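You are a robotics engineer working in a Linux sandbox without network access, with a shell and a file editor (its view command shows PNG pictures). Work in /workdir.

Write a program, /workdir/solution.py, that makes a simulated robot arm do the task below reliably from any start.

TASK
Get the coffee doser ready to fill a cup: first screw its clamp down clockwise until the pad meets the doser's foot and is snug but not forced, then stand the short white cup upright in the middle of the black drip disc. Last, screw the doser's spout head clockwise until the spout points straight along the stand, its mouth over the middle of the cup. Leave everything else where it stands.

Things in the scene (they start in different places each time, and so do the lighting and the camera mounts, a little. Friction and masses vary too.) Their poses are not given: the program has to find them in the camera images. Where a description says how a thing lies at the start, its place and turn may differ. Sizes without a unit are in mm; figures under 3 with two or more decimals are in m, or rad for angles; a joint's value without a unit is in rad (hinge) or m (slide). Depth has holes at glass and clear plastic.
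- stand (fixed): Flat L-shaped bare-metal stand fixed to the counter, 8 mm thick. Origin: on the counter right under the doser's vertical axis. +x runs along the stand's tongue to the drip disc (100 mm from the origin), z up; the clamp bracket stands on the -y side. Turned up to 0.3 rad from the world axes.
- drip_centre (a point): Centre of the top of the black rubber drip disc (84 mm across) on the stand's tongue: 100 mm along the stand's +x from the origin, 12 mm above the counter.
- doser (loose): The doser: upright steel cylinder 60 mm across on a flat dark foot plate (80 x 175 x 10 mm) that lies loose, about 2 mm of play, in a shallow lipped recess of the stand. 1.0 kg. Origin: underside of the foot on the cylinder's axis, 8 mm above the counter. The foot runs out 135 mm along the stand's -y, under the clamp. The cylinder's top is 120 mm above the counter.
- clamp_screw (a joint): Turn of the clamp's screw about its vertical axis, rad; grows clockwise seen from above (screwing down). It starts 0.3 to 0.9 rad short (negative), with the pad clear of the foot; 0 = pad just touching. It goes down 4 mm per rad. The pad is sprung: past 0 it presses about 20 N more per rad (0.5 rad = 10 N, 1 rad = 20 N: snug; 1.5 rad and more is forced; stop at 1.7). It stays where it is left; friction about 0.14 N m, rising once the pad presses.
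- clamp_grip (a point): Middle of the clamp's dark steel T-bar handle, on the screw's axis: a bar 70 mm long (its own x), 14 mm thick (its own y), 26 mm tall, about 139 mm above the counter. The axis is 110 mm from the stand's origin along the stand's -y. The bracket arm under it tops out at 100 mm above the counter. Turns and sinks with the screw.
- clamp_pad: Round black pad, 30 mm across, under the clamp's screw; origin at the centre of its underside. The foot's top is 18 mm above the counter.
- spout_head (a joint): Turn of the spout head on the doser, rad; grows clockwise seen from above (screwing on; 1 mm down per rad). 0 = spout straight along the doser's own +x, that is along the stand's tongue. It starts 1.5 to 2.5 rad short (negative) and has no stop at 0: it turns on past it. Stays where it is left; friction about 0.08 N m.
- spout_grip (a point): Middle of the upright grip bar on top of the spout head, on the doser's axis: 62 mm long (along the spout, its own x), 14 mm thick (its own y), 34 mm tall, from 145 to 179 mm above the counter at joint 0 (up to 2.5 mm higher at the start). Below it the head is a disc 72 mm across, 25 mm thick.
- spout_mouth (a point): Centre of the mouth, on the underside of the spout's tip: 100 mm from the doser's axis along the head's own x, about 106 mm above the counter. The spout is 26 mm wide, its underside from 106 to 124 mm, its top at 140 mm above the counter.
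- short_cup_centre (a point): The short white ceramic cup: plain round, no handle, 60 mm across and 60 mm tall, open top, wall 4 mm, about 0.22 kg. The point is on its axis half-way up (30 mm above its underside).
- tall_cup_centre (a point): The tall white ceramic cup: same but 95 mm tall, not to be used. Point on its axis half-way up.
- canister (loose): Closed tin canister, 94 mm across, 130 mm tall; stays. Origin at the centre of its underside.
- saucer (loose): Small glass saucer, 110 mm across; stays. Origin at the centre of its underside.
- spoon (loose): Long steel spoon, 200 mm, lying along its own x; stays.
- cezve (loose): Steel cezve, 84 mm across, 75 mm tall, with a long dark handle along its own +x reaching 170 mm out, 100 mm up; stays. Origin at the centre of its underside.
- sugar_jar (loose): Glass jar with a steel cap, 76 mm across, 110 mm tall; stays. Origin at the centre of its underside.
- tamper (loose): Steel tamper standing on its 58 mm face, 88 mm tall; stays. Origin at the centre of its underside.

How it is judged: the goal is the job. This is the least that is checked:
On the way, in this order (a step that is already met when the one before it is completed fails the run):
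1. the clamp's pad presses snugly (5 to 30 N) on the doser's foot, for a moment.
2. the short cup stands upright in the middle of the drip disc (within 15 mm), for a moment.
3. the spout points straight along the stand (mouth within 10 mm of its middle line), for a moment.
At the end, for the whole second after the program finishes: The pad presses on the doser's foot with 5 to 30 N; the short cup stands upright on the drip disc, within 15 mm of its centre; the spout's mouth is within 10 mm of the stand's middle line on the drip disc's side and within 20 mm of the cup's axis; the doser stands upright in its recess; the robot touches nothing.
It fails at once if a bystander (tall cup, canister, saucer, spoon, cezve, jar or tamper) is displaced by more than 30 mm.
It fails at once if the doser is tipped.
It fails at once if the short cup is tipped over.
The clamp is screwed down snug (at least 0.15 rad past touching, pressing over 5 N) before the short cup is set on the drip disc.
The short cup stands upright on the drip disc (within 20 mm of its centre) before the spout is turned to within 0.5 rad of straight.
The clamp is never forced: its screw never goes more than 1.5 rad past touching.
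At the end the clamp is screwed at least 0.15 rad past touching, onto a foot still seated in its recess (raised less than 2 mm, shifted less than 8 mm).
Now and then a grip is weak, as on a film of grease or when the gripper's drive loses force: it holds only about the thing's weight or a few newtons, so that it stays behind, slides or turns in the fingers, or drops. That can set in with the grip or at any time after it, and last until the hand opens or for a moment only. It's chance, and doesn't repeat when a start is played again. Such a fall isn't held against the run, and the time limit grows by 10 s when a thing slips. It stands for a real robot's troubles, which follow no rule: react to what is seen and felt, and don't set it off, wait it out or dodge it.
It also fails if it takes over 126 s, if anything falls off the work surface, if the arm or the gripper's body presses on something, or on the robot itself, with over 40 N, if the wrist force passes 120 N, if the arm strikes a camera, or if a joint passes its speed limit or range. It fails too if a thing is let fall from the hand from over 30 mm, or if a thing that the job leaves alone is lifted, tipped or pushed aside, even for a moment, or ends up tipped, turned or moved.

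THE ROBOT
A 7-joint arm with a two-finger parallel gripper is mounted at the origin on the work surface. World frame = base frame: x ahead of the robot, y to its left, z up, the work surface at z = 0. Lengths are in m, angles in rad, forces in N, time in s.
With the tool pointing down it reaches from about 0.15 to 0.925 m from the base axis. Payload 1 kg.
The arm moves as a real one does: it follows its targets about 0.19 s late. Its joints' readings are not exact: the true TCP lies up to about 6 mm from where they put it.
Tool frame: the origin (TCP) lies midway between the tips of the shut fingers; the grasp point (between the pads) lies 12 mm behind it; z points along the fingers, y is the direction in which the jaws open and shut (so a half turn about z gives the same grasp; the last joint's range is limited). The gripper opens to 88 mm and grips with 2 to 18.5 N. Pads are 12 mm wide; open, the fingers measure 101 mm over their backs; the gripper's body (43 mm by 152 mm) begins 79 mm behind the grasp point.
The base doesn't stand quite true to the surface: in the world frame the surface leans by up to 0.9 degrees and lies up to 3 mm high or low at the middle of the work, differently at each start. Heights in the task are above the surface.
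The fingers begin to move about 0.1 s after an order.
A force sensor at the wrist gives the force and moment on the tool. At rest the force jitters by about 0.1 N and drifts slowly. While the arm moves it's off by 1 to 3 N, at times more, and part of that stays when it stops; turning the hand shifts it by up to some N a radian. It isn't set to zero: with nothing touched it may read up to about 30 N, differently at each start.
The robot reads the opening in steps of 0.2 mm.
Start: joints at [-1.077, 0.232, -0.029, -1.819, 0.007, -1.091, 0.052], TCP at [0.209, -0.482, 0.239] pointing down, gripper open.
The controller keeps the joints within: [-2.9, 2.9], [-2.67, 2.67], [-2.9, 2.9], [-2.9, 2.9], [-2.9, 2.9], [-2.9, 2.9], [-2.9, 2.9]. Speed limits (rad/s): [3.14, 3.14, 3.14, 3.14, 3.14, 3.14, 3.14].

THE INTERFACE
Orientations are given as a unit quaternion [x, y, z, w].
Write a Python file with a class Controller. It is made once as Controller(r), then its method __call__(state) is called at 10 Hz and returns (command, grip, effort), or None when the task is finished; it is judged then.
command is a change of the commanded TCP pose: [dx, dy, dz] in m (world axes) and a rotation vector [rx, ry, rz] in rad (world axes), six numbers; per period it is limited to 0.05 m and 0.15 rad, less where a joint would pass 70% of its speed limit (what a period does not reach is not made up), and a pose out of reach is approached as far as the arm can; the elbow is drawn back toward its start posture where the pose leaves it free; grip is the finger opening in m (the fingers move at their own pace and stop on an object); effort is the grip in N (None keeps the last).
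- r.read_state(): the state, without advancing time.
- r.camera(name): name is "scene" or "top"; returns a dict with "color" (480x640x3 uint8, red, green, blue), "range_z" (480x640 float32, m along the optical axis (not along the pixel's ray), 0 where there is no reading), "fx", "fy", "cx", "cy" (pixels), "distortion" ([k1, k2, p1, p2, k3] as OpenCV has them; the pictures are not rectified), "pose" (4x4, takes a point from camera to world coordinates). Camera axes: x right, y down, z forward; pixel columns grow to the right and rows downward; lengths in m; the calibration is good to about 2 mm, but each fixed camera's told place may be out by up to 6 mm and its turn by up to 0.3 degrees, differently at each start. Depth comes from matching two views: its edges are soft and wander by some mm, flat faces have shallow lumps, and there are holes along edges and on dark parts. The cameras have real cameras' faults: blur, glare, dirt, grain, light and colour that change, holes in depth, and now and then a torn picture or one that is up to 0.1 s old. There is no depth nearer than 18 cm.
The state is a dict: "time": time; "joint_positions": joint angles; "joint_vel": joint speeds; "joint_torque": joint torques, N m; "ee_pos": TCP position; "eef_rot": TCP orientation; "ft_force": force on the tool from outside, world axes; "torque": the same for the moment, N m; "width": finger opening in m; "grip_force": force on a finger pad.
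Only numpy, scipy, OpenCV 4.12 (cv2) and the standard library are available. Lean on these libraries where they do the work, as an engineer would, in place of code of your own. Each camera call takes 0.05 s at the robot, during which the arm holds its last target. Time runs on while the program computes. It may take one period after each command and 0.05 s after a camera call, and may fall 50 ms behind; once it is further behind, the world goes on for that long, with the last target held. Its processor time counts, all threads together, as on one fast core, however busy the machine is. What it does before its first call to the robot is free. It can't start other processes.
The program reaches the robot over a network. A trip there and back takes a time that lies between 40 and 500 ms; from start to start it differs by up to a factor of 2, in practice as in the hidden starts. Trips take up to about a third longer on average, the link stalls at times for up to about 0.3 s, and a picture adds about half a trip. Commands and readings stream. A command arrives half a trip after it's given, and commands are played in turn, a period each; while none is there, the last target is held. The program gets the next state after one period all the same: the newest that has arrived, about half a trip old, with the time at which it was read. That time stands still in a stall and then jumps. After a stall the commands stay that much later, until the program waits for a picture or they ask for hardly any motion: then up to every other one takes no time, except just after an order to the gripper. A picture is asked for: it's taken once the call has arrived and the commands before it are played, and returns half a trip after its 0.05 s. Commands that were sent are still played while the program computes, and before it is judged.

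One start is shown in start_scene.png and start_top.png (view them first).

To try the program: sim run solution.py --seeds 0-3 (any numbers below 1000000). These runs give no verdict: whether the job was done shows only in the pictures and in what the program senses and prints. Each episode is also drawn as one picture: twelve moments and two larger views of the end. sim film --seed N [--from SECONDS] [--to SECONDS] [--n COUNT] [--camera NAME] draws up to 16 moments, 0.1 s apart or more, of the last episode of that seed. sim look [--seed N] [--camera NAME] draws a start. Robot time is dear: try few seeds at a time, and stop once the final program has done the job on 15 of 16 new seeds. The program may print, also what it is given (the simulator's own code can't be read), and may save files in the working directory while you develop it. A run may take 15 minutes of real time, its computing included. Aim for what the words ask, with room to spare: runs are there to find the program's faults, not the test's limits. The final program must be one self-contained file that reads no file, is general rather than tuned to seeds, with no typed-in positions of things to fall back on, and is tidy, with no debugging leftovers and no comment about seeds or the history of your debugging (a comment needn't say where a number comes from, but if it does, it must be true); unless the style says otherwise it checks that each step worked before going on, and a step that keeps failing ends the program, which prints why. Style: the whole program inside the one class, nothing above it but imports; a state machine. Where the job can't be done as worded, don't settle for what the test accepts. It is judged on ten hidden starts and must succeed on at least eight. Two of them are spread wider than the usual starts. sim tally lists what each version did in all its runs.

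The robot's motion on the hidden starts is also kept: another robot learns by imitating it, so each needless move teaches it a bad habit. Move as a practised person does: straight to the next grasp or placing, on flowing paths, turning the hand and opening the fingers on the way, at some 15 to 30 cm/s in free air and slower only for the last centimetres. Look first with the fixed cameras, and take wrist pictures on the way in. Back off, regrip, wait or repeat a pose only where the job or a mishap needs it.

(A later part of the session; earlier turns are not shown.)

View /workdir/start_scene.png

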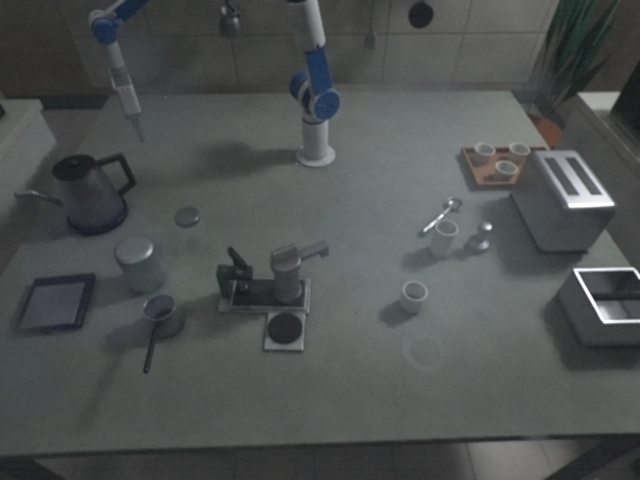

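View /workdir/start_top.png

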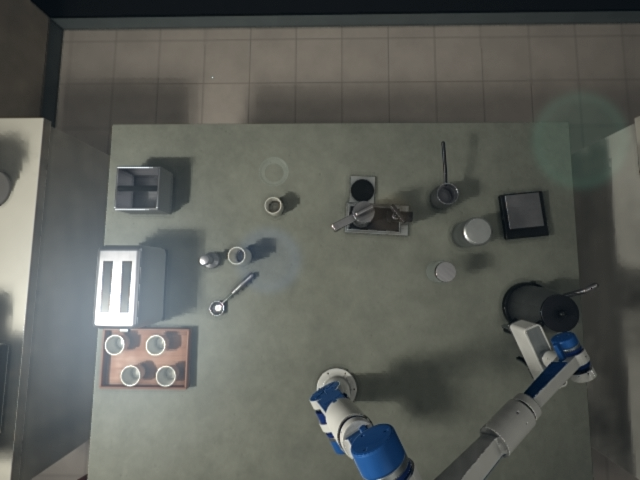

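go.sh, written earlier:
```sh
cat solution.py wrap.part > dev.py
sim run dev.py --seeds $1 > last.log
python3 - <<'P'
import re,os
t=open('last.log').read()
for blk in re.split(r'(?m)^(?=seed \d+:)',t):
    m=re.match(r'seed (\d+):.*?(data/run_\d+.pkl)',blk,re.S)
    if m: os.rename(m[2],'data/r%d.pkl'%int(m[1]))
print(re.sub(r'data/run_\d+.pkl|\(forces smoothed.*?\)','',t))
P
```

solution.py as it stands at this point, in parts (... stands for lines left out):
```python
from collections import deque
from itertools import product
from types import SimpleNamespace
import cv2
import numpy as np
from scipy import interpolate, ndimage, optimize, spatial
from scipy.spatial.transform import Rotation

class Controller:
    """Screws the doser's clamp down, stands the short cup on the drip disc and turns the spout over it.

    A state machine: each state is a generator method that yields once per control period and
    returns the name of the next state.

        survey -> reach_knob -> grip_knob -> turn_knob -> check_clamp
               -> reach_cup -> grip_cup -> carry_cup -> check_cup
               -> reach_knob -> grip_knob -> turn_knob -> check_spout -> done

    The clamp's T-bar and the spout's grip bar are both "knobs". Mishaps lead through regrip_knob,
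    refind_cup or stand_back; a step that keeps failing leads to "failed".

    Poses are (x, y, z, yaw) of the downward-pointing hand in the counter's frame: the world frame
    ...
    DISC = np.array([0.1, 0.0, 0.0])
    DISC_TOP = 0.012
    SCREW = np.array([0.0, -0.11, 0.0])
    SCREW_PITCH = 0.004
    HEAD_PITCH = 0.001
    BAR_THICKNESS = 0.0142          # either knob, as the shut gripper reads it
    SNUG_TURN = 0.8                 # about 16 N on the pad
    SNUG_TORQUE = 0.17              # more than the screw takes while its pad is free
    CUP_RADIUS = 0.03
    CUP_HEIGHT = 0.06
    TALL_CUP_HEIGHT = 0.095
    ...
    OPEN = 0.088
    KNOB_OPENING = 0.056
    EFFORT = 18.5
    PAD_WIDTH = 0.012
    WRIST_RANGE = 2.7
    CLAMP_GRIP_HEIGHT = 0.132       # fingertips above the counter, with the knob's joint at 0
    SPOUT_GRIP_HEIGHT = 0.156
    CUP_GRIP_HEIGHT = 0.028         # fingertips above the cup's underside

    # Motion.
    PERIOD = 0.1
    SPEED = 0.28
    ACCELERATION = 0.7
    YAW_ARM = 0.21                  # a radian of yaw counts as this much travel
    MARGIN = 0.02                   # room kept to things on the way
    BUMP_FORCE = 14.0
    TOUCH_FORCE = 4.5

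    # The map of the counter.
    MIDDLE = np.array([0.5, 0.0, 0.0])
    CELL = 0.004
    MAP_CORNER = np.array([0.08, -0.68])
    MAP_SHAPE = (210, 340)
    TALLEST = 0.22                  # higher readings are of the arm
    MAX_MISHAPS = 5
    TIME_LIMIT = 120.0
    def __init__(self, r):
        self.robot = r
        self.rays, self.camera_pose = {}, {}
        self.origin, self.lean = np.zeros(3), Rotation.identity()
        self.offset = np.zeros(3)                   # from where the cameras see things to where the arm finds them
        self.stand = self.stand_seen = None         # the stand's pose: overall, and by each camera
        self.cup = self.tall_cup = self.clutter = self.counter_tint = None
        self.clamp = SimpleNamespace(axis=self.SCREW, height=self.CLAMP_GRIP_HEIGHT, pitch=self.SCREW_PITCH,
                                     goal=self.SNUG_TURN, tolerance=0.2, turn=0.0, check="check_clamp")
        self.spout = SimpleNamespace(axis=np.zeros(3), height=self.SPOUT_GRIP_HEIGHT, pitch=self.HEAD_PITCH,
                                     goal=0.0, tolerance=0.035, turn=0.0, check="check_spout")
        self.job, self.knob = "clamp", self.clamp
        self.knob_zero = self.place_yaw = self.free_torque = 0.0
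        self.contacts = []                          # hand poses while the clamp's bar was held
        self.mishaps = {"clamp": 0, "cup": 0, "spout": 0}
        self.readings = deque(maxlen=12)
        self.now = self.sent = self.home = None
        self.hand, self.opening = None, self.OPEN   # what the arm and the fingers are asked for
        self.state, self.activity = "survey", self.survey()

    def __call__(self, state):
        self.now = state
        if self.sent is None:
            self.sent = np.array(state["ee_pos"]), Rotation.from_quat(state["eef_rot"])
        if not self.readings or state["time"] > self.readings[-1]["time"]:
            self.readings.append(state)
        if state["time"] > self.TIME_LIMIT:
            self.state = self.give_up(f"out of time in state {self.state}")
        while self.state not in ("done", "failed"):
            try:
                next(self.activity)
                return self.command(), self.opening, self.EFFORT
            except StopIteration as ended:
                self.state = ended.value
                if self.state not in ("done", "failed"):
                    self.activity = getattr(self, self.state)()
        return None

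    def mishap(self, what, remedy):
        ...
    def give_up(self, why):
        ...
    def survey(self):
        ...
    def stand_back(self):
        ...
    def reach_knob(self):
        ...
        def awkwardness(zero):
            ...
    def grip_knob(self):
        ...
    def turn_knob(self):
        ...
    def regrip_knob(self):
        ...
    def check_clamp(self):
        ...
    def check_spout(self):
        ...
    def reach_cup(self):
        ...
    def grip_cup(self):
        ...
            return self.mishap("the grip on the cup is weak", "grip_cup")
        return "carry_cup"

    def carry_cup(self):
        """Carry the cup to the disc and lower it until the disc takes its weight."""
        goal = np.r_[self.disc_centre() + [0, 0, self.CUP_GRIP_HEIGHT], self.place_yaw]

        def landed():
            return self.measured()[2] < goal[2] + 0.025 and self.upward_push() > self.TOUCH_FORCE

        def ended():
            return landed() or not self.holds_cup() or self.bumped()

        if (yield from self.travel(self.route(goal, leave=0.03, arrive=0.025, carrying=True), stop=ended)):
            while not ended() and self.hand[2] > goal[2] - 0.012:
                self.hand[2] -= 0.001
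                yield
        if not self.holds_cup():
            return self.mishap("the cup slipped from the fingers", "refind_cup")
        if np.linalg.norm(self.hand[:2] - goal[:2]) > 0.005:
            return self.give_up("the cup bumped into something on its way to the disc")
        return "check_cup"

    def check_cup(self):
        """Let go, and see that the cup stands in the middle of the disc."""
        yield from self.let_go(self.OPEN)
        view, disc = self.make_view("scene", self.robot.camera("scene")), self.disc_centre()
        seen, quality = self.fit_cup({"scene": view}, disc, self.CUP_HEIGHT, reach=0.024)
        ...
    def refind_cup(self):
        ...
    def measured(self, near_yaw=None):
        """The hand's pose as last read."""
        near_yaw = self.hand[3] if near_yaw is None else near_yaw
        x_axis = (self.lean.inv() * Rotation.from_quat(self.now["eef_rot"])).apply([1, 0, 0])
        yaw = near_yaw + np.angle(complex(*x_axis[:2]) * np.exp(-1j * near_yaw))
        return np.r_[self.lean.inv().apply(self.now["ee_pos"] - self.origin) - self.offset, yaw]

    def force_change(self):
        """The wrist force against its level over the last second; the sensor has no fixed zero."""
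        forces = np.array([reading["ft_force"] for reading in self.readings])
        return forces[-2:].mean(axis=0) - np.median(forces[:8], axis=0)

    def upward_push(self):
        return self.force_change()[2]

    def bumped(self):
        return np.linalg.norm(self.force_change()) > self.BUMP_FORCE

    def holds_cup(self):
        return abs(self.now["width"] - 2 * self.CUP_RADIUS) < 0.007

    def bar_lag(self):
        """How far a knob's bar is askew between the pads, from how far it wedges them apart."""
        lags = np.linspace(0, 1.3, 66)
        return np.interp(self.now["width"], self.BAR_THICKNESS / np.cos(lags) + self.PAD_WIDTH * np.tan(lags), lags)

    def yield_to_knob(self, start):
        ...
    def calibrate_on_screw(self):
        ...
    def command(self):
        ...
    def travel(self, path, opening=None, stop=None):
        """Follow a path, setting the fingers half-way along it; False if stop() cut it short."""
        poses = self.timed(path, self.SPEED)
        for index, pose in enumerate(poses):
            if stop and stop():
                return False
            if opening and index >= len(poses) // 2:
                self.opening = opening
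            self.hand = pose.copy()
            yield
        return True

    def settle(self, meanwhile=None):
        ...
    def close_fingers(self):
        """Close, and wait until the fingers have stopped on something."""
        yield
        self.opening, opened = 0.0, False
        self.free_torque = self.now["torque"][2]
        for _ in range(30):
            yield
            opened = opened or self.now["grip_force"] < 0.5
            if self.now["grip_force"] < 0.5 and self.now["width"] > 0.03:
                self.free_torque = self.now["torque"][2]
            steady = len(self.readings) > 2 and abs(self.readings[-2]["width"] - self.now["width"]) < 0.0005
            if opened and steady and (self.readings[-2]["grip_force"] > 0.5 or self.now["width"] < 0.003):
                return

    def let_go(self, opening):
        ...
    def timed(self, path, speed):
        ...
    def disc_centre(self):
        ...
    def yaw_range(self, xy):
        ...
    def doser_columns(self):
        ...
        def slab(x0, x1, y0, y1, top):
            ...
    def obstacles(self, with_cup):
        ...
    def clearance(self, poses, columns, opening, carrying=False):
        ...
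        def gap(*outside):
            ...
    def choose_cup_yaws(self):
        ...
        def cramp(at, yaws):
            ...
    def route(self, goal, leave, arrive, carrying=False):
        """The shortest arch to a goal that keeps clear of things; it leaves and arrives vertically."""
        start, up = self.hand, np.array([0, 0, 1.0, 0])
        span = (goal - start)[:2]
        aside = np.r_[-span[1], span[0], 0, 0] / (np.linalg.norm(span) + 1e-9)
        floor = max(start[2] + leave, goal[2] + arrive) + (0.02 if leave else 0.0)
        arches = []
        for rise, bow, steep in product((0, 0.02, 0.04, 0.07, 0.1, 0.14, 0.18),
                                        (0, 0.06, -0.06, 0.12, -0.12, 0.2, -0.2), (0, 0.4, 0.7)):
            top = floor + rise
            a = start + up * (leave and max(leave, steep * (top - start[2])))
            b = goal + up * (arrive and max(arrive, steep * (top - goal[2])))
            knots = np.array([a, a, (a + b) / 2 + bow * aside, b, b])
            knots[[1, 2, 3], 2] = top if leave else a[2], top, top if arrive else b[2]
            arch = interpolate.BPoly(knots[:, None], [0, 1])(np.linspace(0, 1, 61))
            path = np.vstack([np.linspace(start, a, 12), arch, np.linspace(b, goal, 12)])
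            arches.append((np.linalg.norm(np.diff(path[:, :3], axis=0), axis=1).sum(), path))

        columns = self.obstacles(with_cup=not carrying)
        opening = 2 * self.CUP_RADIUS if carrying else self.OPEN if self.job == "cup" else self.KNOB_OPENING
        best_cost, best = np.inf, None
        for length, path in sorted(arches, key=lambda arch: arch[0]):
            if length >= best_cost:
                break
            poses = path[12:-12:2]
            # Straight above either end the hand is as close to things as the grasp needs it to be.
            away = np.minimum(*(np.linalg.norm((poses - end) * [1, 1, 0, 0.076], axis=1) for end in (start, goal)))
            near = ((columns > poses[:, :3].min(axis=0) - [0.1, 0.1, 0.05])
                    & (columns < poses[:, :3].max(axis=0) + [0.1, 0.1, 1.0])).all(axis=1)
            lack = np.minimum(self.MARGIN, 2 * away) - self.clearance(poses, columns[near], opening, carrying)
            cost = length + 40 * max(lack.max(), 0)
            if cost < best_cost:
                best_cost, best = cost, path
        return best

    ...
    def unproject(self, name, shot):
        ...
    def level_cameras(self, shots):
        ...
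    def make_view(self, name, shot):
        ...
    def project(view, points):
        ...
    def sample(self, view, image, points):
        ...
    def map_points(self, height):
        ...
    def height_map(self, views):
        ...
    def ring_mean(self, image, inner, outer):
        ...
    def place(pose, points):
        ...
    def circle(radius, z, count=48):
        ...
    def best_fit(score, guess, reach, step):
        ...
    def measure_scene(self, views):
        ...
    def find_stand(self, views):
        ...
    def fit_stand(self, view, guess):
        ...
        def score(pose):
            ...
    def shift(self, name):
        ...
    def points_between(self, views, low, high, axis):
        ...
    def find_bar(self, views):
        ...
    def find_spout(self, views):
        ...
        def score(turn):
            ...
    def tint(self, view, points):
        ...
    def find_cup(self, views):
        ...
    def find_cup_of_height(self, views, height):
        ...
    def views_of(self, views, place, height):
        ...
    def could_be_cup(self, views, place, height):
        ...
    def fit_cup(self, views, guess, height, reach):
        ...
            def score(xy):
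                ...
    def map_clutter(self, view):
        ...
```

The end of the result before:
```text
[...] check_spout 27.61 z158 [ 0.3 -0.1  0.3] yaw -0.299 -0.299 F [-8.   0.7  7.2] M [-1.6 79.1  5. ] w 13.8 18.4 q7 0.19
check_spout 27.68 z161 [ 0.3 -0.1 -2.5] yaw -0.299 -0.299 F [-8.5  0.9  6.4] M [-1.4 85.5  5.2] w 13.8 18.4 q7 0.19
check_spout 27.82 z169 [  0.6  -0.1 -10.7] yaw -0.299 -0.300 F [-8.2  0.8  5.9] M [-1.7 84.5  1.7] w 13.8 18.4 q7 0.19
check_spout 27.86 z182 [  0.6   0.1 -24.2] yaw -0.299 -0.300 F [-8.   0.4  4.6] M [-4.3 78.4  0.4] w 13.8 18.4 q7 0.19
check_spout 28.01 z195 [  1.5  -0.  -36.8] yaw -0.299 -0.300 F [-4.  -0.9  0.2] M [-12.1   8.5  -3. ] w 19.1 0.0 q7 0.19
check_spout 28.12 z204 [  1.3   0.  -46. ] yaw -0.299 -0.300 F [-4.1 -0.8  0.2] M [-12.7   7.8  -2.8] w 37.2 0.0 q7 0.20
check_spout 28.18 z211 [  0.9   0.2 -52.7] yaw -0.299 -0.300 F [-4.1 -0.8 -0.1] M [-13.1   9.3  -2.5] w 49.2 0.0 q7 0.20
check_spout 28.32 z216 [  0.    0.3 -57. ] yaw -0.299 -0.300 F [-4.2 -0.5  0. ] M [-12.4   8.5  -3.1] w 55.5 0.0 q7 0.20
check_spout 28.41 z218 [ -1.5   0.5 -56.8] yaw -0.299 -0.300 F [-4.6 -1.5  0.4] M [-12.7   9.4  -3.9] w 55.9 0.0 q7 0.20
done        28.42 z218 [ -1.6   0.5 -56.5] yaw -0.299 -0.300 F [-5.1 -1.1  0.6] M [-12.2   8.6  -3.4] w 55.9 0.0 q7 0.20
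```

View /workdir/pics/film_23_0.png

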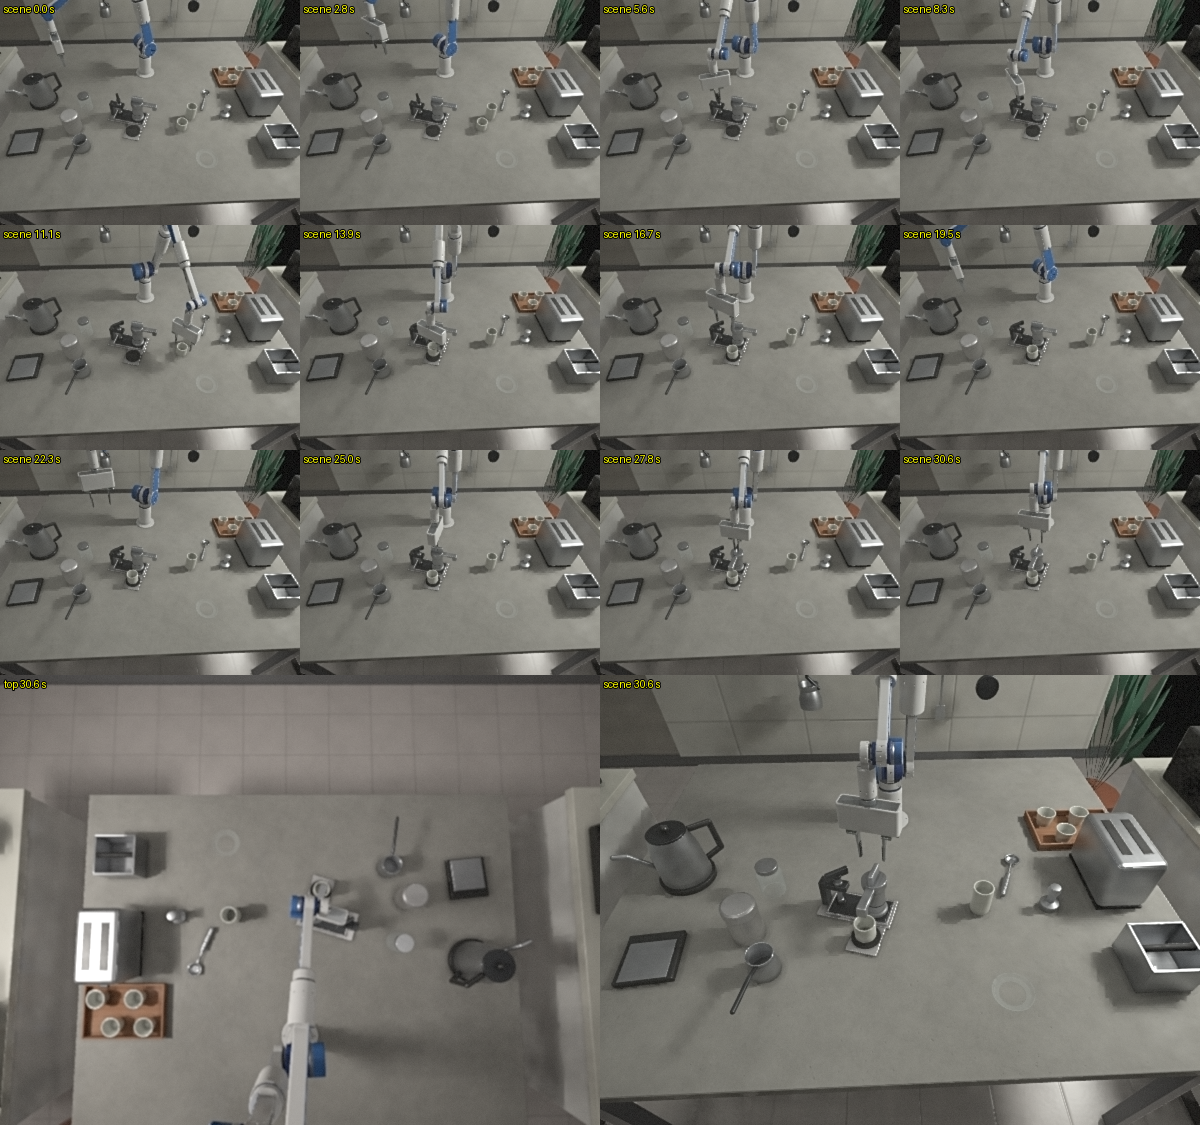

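```bash
cd /workdir; python3 - <<'E'
s=open('solution.py').read()
def rep(a,b):
    global s
    assert s.count(a)==1,a
    s=s.replace(a,b)
rep('''        self.readings = deque(maxlen=12)
''','''        self.readings = deque(maxlen=12)
        self.forces = deque(maxlen=12)              # wrist forces since the hand got under way
''')
rep('''            self.readings.append(state)
''','''            self.readings.append(state)
            self.forces.append(state["ft_force"])
''')
rep('''        def landed():
            return self.measured()[2] < goal[2] + 0.025 and self.upward_push() > self.TOUCH_FORCE

        def ended():
            return landed() or not self.holds_cup() or self.bumped()

        if (yield from self.travel(self.route(goal, leave=0.03, arrive=0.025, carrying=True), stop=ended)):
            while not ended() and self.hand[2] > goal[2] - 0.012:
                self.hand[2] -= 0.001
                yield
        if not self.holds_cup():
            return self.mishap("the cup slipped from the fingers", "refind_cup")
        if np.linalg.norm(self.hand[:2] - goal[:2]) > 0.005:
            return self.give_up("the cup bumped into something on its way to the disc")
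        return "check_cup"
''','''        path = self.route(goal, leave=0.03, arrive=0.025, carrying=True)
        if (yield from self.travel(path, stop=lambda: self.bumped() or not self.holds_cup())):
            hanging = np.median([reading["ft_force"][2] for reading in self.readings])
            while self.holds_cup() and self.hand[2] > goal[2] - 0.009:
                if self.now["ft_force"][2] > hanging + self.TOUCH_FORCE and self.measured()[2] < goal[2] + 0.025:
                    break
                self.hand[2] -= 0.0003
                yield
        if not self.holds_cup():
            return self.mishap("the cup slipped from the fingers", "refind_cup")
        if np.linalg.norm(self.hand[:2] - goal[:2]) > 0.005:
            self.hand = self.measured()
            yield from self.travel(np.linspace(self.hand, self.hand + [0, 0, 0.04, 0], 30))
            return self.mishap("the cup bumped into something on its way", "carry_cup")
        return "check_cup"
''')
rep('''self.place_yaw]

        path''','''self.place_yaw]
        path''')
rep(s[s.index('    def force_change'):s.index('    def holds_cup')],'''    def bumped(self):
        """Whether the wrist force has leapt from its level of the last second; the sensor has no fixed zero."""
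        forces = np.array(self.forces)
        return len(forces) > 4 and np.linalg.norm(forces[-1] - np.median(forces[:-2], axis=0)) > self.BUMP_FORCE

''')
rep('''        for index, pose in enumerate(poses):
            if stop and stop():''','''        for index, pose in enumerate(poses):
            if np.linalg.norm(self.measured()[:3] - path[0, :3]) < 0.012:
                self.forces.clear()     # readings lag, and these still show the last contact
            if stop and stop():''')
rep("TOUCH_FORCE = 4.5","TOUCH_FORCE = 3.5")
rep("MARGIN = 0.02 ","MARGIN = 0.03 ")
rep('''            lack = np.minimum(self.MARGIN, 2 * away) - self.clearance(poses, columns[near], opening, carrying)
            cost = length + 40 * max(lack.max(), 0)''','''            room = self.clearance(poses, columns[near], opening, carrying)
            lack = np.maximum(np.minimum(self.MARGIN, 1.5 * away) - room, 0)
            cost = length + 20 * lack.max() + 40 * lack.mean()''')
rep('''            if opened and steady and (self.readings[-2]["grip_force"] > 0.5 or self.now["width"] < 0.003):
''','''            stopped = steady and (self.readings[-2]["grip_force"] > 0.5 or self.now["width"] < 0.003)
            if opened and (stopped or self.now["grip_force"] > 0.9 * self.EFFORT):
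''')
open('solution.py','w').write(s)
E
cat > an.py <<'E'
import pickle,sys,numpy as np
from solution import Controller
from scipy.spatial.transform import Rotation as R
np.set_printoptions(precision=1,suppress=True,linewidth=220)
for sd in sys.argv[1:]:
    d=pickle.load(open('data/r%s.pkl'%sd,'rb'));C=Controller(None);L=d['log']
    for k,v in d['vars'].items(): setattr(C,k,v)
    V={n:C.make_view(n,c) for _,n,c in d['shots'][:2]};cup0=C.find_cup(V);cup1=C.cup;C.clamp.turn=C.find_bar(V);C.spout.turn=C.find_spout(V);t0=(C.clamp.turn,C.spout.turn)
    seg=[]
    for l in L:
        if not seg or seg[-1][0]!=l[0]: seg.append((l[0],[]))
        seg[-1][1].append(l)
    out=[];job=0
    for i,(n,ls) in enumerate(seg):
        P=[]
        for l in ls: C.now=l[1];P.append(C.measured(l[2][3]))
        P=np.array(P)
        if n=='check_clamp': C.clamp.turn=.8
        if n=='check_cup': job=1
        if n in('reach_knob','reach_cup','carry_cup'):
            C.cup=cup0
            ext=[]
            for l in seg[i+1][1][:5] if i+1<len(seg) else []: C.now=l[1];ext.append(C.measured(l[2][3]))
            Q=np.vstack([P]+ext); w=np.array([l[1]['width'] for l in ls]); 
            away=np.minimum(*(np.linalg.norm((Q-e)[:,:2],axis=1) for e in(Q[0],Q[-1])))>.01
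            cl=C.clearance(Q,np.vstack([C.clutter,C.doser_columns()]),.06 if n!='reach_cup' else .088,n=='carry_cup')
            out.append('%s clr %.0f/%.0f zmax %.0f'%(n[:7],1000*cl[away].min(initial=1),1000*cl.min(),1000*Q[:,2].max()))
        if n=='turn_knob':
            b=seg[i-1][1][0][1]; M=np.array([l[1]['torque']-b['torque'] for l in ls]);F=np.array([l[1]['ft_force']-b['ft_force'] for l in ls])
            C.now=ls[0][1]
            out.append('turn Mxy %.2f Fz %.0f Mz %.2f w%.1f-%.1f q7 %.1f'%(np.hypot(M[:,0],M[:,1]).max(),F[:,2].max(),M[:,2].max(),1000*ls[1][1]['width'],1000*ls[-1][1]['width'],max(abs(l[1]['joint_positions'][6]) for l in ls)))
        if n=='check_cup': out.append('set Fz %.0f'%(max(l[1]['ft_force'][2] for l in ls+seg[i+1][1][:1])-L[0][1]['ft_force'][2]))
    print(sd,' | '.join(out))
E
bash go.sh 2-7; python3 an.py 2 3 4 5 6 7
```

```text
seed 2: ran (27.39 s, 0.91 s of it while the program computed)
  peaks : {'wrist_N': 14.41, 'joint_speed': 0.38}
  printed:
    Clamp snug: 0.79 rad past touching, 0.38 N m.
    Cup on the disc: 0.8 mm from its middle.
    Spout straight: -0.003 rad by the hand, 0.013 rad by the camera.
    reach_knob@0.0 grip_knob@4.8 turn_knob@5.9 check_clamp@8.5 reach_cup@8.8 grip_cup@11.6 carry_cup@12.5 check_cup@16.3 reach_knob@16.6 grip_knob@20.0 turn_knob@20.9 check_spout@24.1 done@25.1
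    offset [-6.5 -2.   0. ] stand [ 0.612  0.046 -0.248] 
seed 3: ran (27.87 s, 0.65 s of it while the program computed)
  peaks : {'wrist_N': 12.2, 'joint_speed': 0.4}
  printed:
    Clamp snug: 0.79 rad past touching, 0.36 N m.
    Cup on the disc: 0.6 mm from its middle.
    Spout straight: -0.013 rad by the hand, -0.002 rad by the camera.
    reach_knob@0.0 grip_knob@4.1 turn_knob@4.9 check_clamp@7.2 reach_cup@7.5 grip_cup@11.2 carry_cup@12.0 check_cup@16.7 reach_knob@17.0 grip_knob@20.4 turn_knob@21.3 check_spout@24.7 done@25.8
    offset [-3.3  2.4  0. ] stand [ 0.588 -0.101  0.047] 
seed 4: ran (42.88 s, 1.26 s of it while the program computed)
  peaks : {'wrist_N': 13.41, 'joint_speed': 0.39}
  printed:
    5.7 s: the clamp's bar slipped in the fingers; trying again
    8.0 s: the clamp's bar slipped in the fingers; trying again
    10.2 s: the clamp's bar slipped in the fingers; trying again
    11.9 s: the fingers missed the clamp's bar; trying again
    Clamp snug: 0.79 rad past touching, 0.36 N m.
    Cup on the disc: 2.1 mm from its middle.
    Spout straight: -0.008 rad by the hand, 0.018 rad by the camera.
    reach_knob@0.0 grip_knob@4.8 regrip_knob@5.7 grip_knob@6.9 regrip_knob@8.0 grip_knob@9.0 regrip_knob@10.2 grip_knob@11.6 stand_back@11.9 reach_knob@16.7 grip_knob@21.4 turn_knob@22.2 check_clamp@25.2 reach_cup@25.5 grip_cup@28.1 carry_cup@28.8 check_cup@32.0 reach_knob@32.3 grip_knob@35.7 turn_knob@36.7 check_spout@39.8 done@40.9
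    offset [1.3 0.3 0. ] stand [ 0.572  0.069 -0.259] 
seed 5: ran (13.9 s, 0.48 s of it while the program computed)
  peaks : {'wrist_N': 13.33, 'joint_speed': 0.28}
  printed:
    8.9 s: the pad does not press yet; trying again
    10.0 s: the pad does not press yet; trying again
    11.1 s: the pad does not press yet; trying again
    Stopped at the clamp: the screw is well past touching but its pad does not press.
    reach_knob@0.0 grip_knob@5.2 turn_knob@6.1 failed@12.2
    offset [0. 0. 0.] stand [ 0.531  0.136 -0.127] 
seed 6: ran (27.78 s, 1.11 s of it while the program computed)
  peaks : {'wrist_N': 16.08, 'joint_speed': 0.39}
  printed:
    Clamp snug: 0.79 rad past touching, 0.27 N m.
    Cup on the disc: 4.0 mm from its middle.
    Spout straight: -0.015 rad by the hand, -0.007 rad by the camera.
    reach_knob@0.0 grip_knob@4.9 turn_knob@5.9 check_clamp@8.3 reach_cup@8.6 grip_cup@11.8 carry_cup@12.8 check_cup@16.2 reach_knob@16.5 grip_knob@19.9 turn_knob@20.9 check_spout@24.4 done@25.5
    offset [-2.5  1.   0. ] stand [ 0.524 -0.051 -0.082] 
seed 7: ran (26.65 s, 0.51 s of it while the program computed)
  peaks : {'wrist_N': 15.93, 'joint_speed': 0.39}
  printed:
    Clamp snug: 0.79 rad past touching, 0.26 N m.
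    Cup on the disc: 0.9 mm from its middle.
    Spout straight: -0.011 rad by the hand, -0.005 rad by the camera.
    reach_knob@0.0 grip_knob@4.3 turn_knob@5.2 check_clamp@7.6 reach_cup@7.9 grip_cup@11.0 carry_cup@11.9 check_cup@15.7 reach_knob@16.0 grip_knob@19.1 turn_knob@20.1 check_spout@23.3 done@24.4
    offset [-0.5 -0.6  0. ] stand [ 0.564 -0.058 -0.176] 
seed 2 drawn, picture: /workdir/pics/film_29_2.png
seed 3 drawn, picture: /workdir/pics/film_29_3.png
seed 4 drawn, picture: /workdir/pics/film_29_4.png
seed 5 drawn, picture: /workdir/pics/film_29_5.png
seed 6 drawn, picture: /workdir/pics/film_29_6.png
seed 7 drawn, picture: /workdir/pics/film_29_7.png
6 run

2 reach_k clr 40/21 zmax 247 | turn Mxy 1.41 Fz 9 Mz 0.37 w14.0-14.0 q7 0.9 | reach_c clr 30/25 zmax 233 | carry_c clr 30/0 zmax 151 | set Fz 9 | reach_k clr 32/21 zmax 221 | turn Mxy 0.26 Fz -0 Mz 0.13 w13.8-13.8 q7 1.4
3 reach_k clr 42/19 zmax 245 | turn Mxy 1.95 Fz 8 Mz 0.34 w14.0-13.8 q7 0.8 | reach_c clr 30/30 zmax 238 | carry_c clr 32/0 zmax 148 | set Fz 8 | reach_k clr 34/16 zmax 222 | turn Mxy 0.68 Fz 5 Mz 0.12 w13.8-13.8 q7 2.5
4 reach_k clr 14/0 zmax 233 | reach_k clr 13/0 zmax 233 | turn Mxy 0.98 Fz 10 Mz 0.36 w13.8-14.0 q7 0.9 | reach_c clr 33/20 zmax 235 | carry_c clr 30/5 zmax 145 | set Fz 9 | reach_k clr 35/20 zmax 221 | turn Mxy 0.59 Fz 2 Mz 0.12 w14.0-13.8 q7 1.5
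5 reach_k clr 15/5 zmax 359 | turn Mxy 1.76 Fz 12 Mz 0.16 w14.0-14.2 q7 1.4
6 reach_k clr 32/15 zmax 235 | turn Mxy 1.10 Fz 10 Mz 0.27 w14.2-14.2 q7 0.6 | reach_c clr 30/30 zmax 208 | carry_c clr 23/0 zmax 101 | set Fz 8 | reach_k clr 35/22 zmax 221 | turn Mxy 0.83 Fz 3 Mz 0.11 w13.8-13.8 q7 2.3
7 reach_k clr 39/23 zmax 246 | turn Mxy 0.68 Fz 7 Mz 0.27 w13.8-13.8 q7 0.6 | reach_c clr 34/30 zmax 238 | carry_c clr 32/0 zmax 174 | set Fz 13 | reach_k clr 33/18 zmax 220 | turn Mxy 0.99 Fz 5 Mz 0.11 w13.8-13.8 q7 1.9
```

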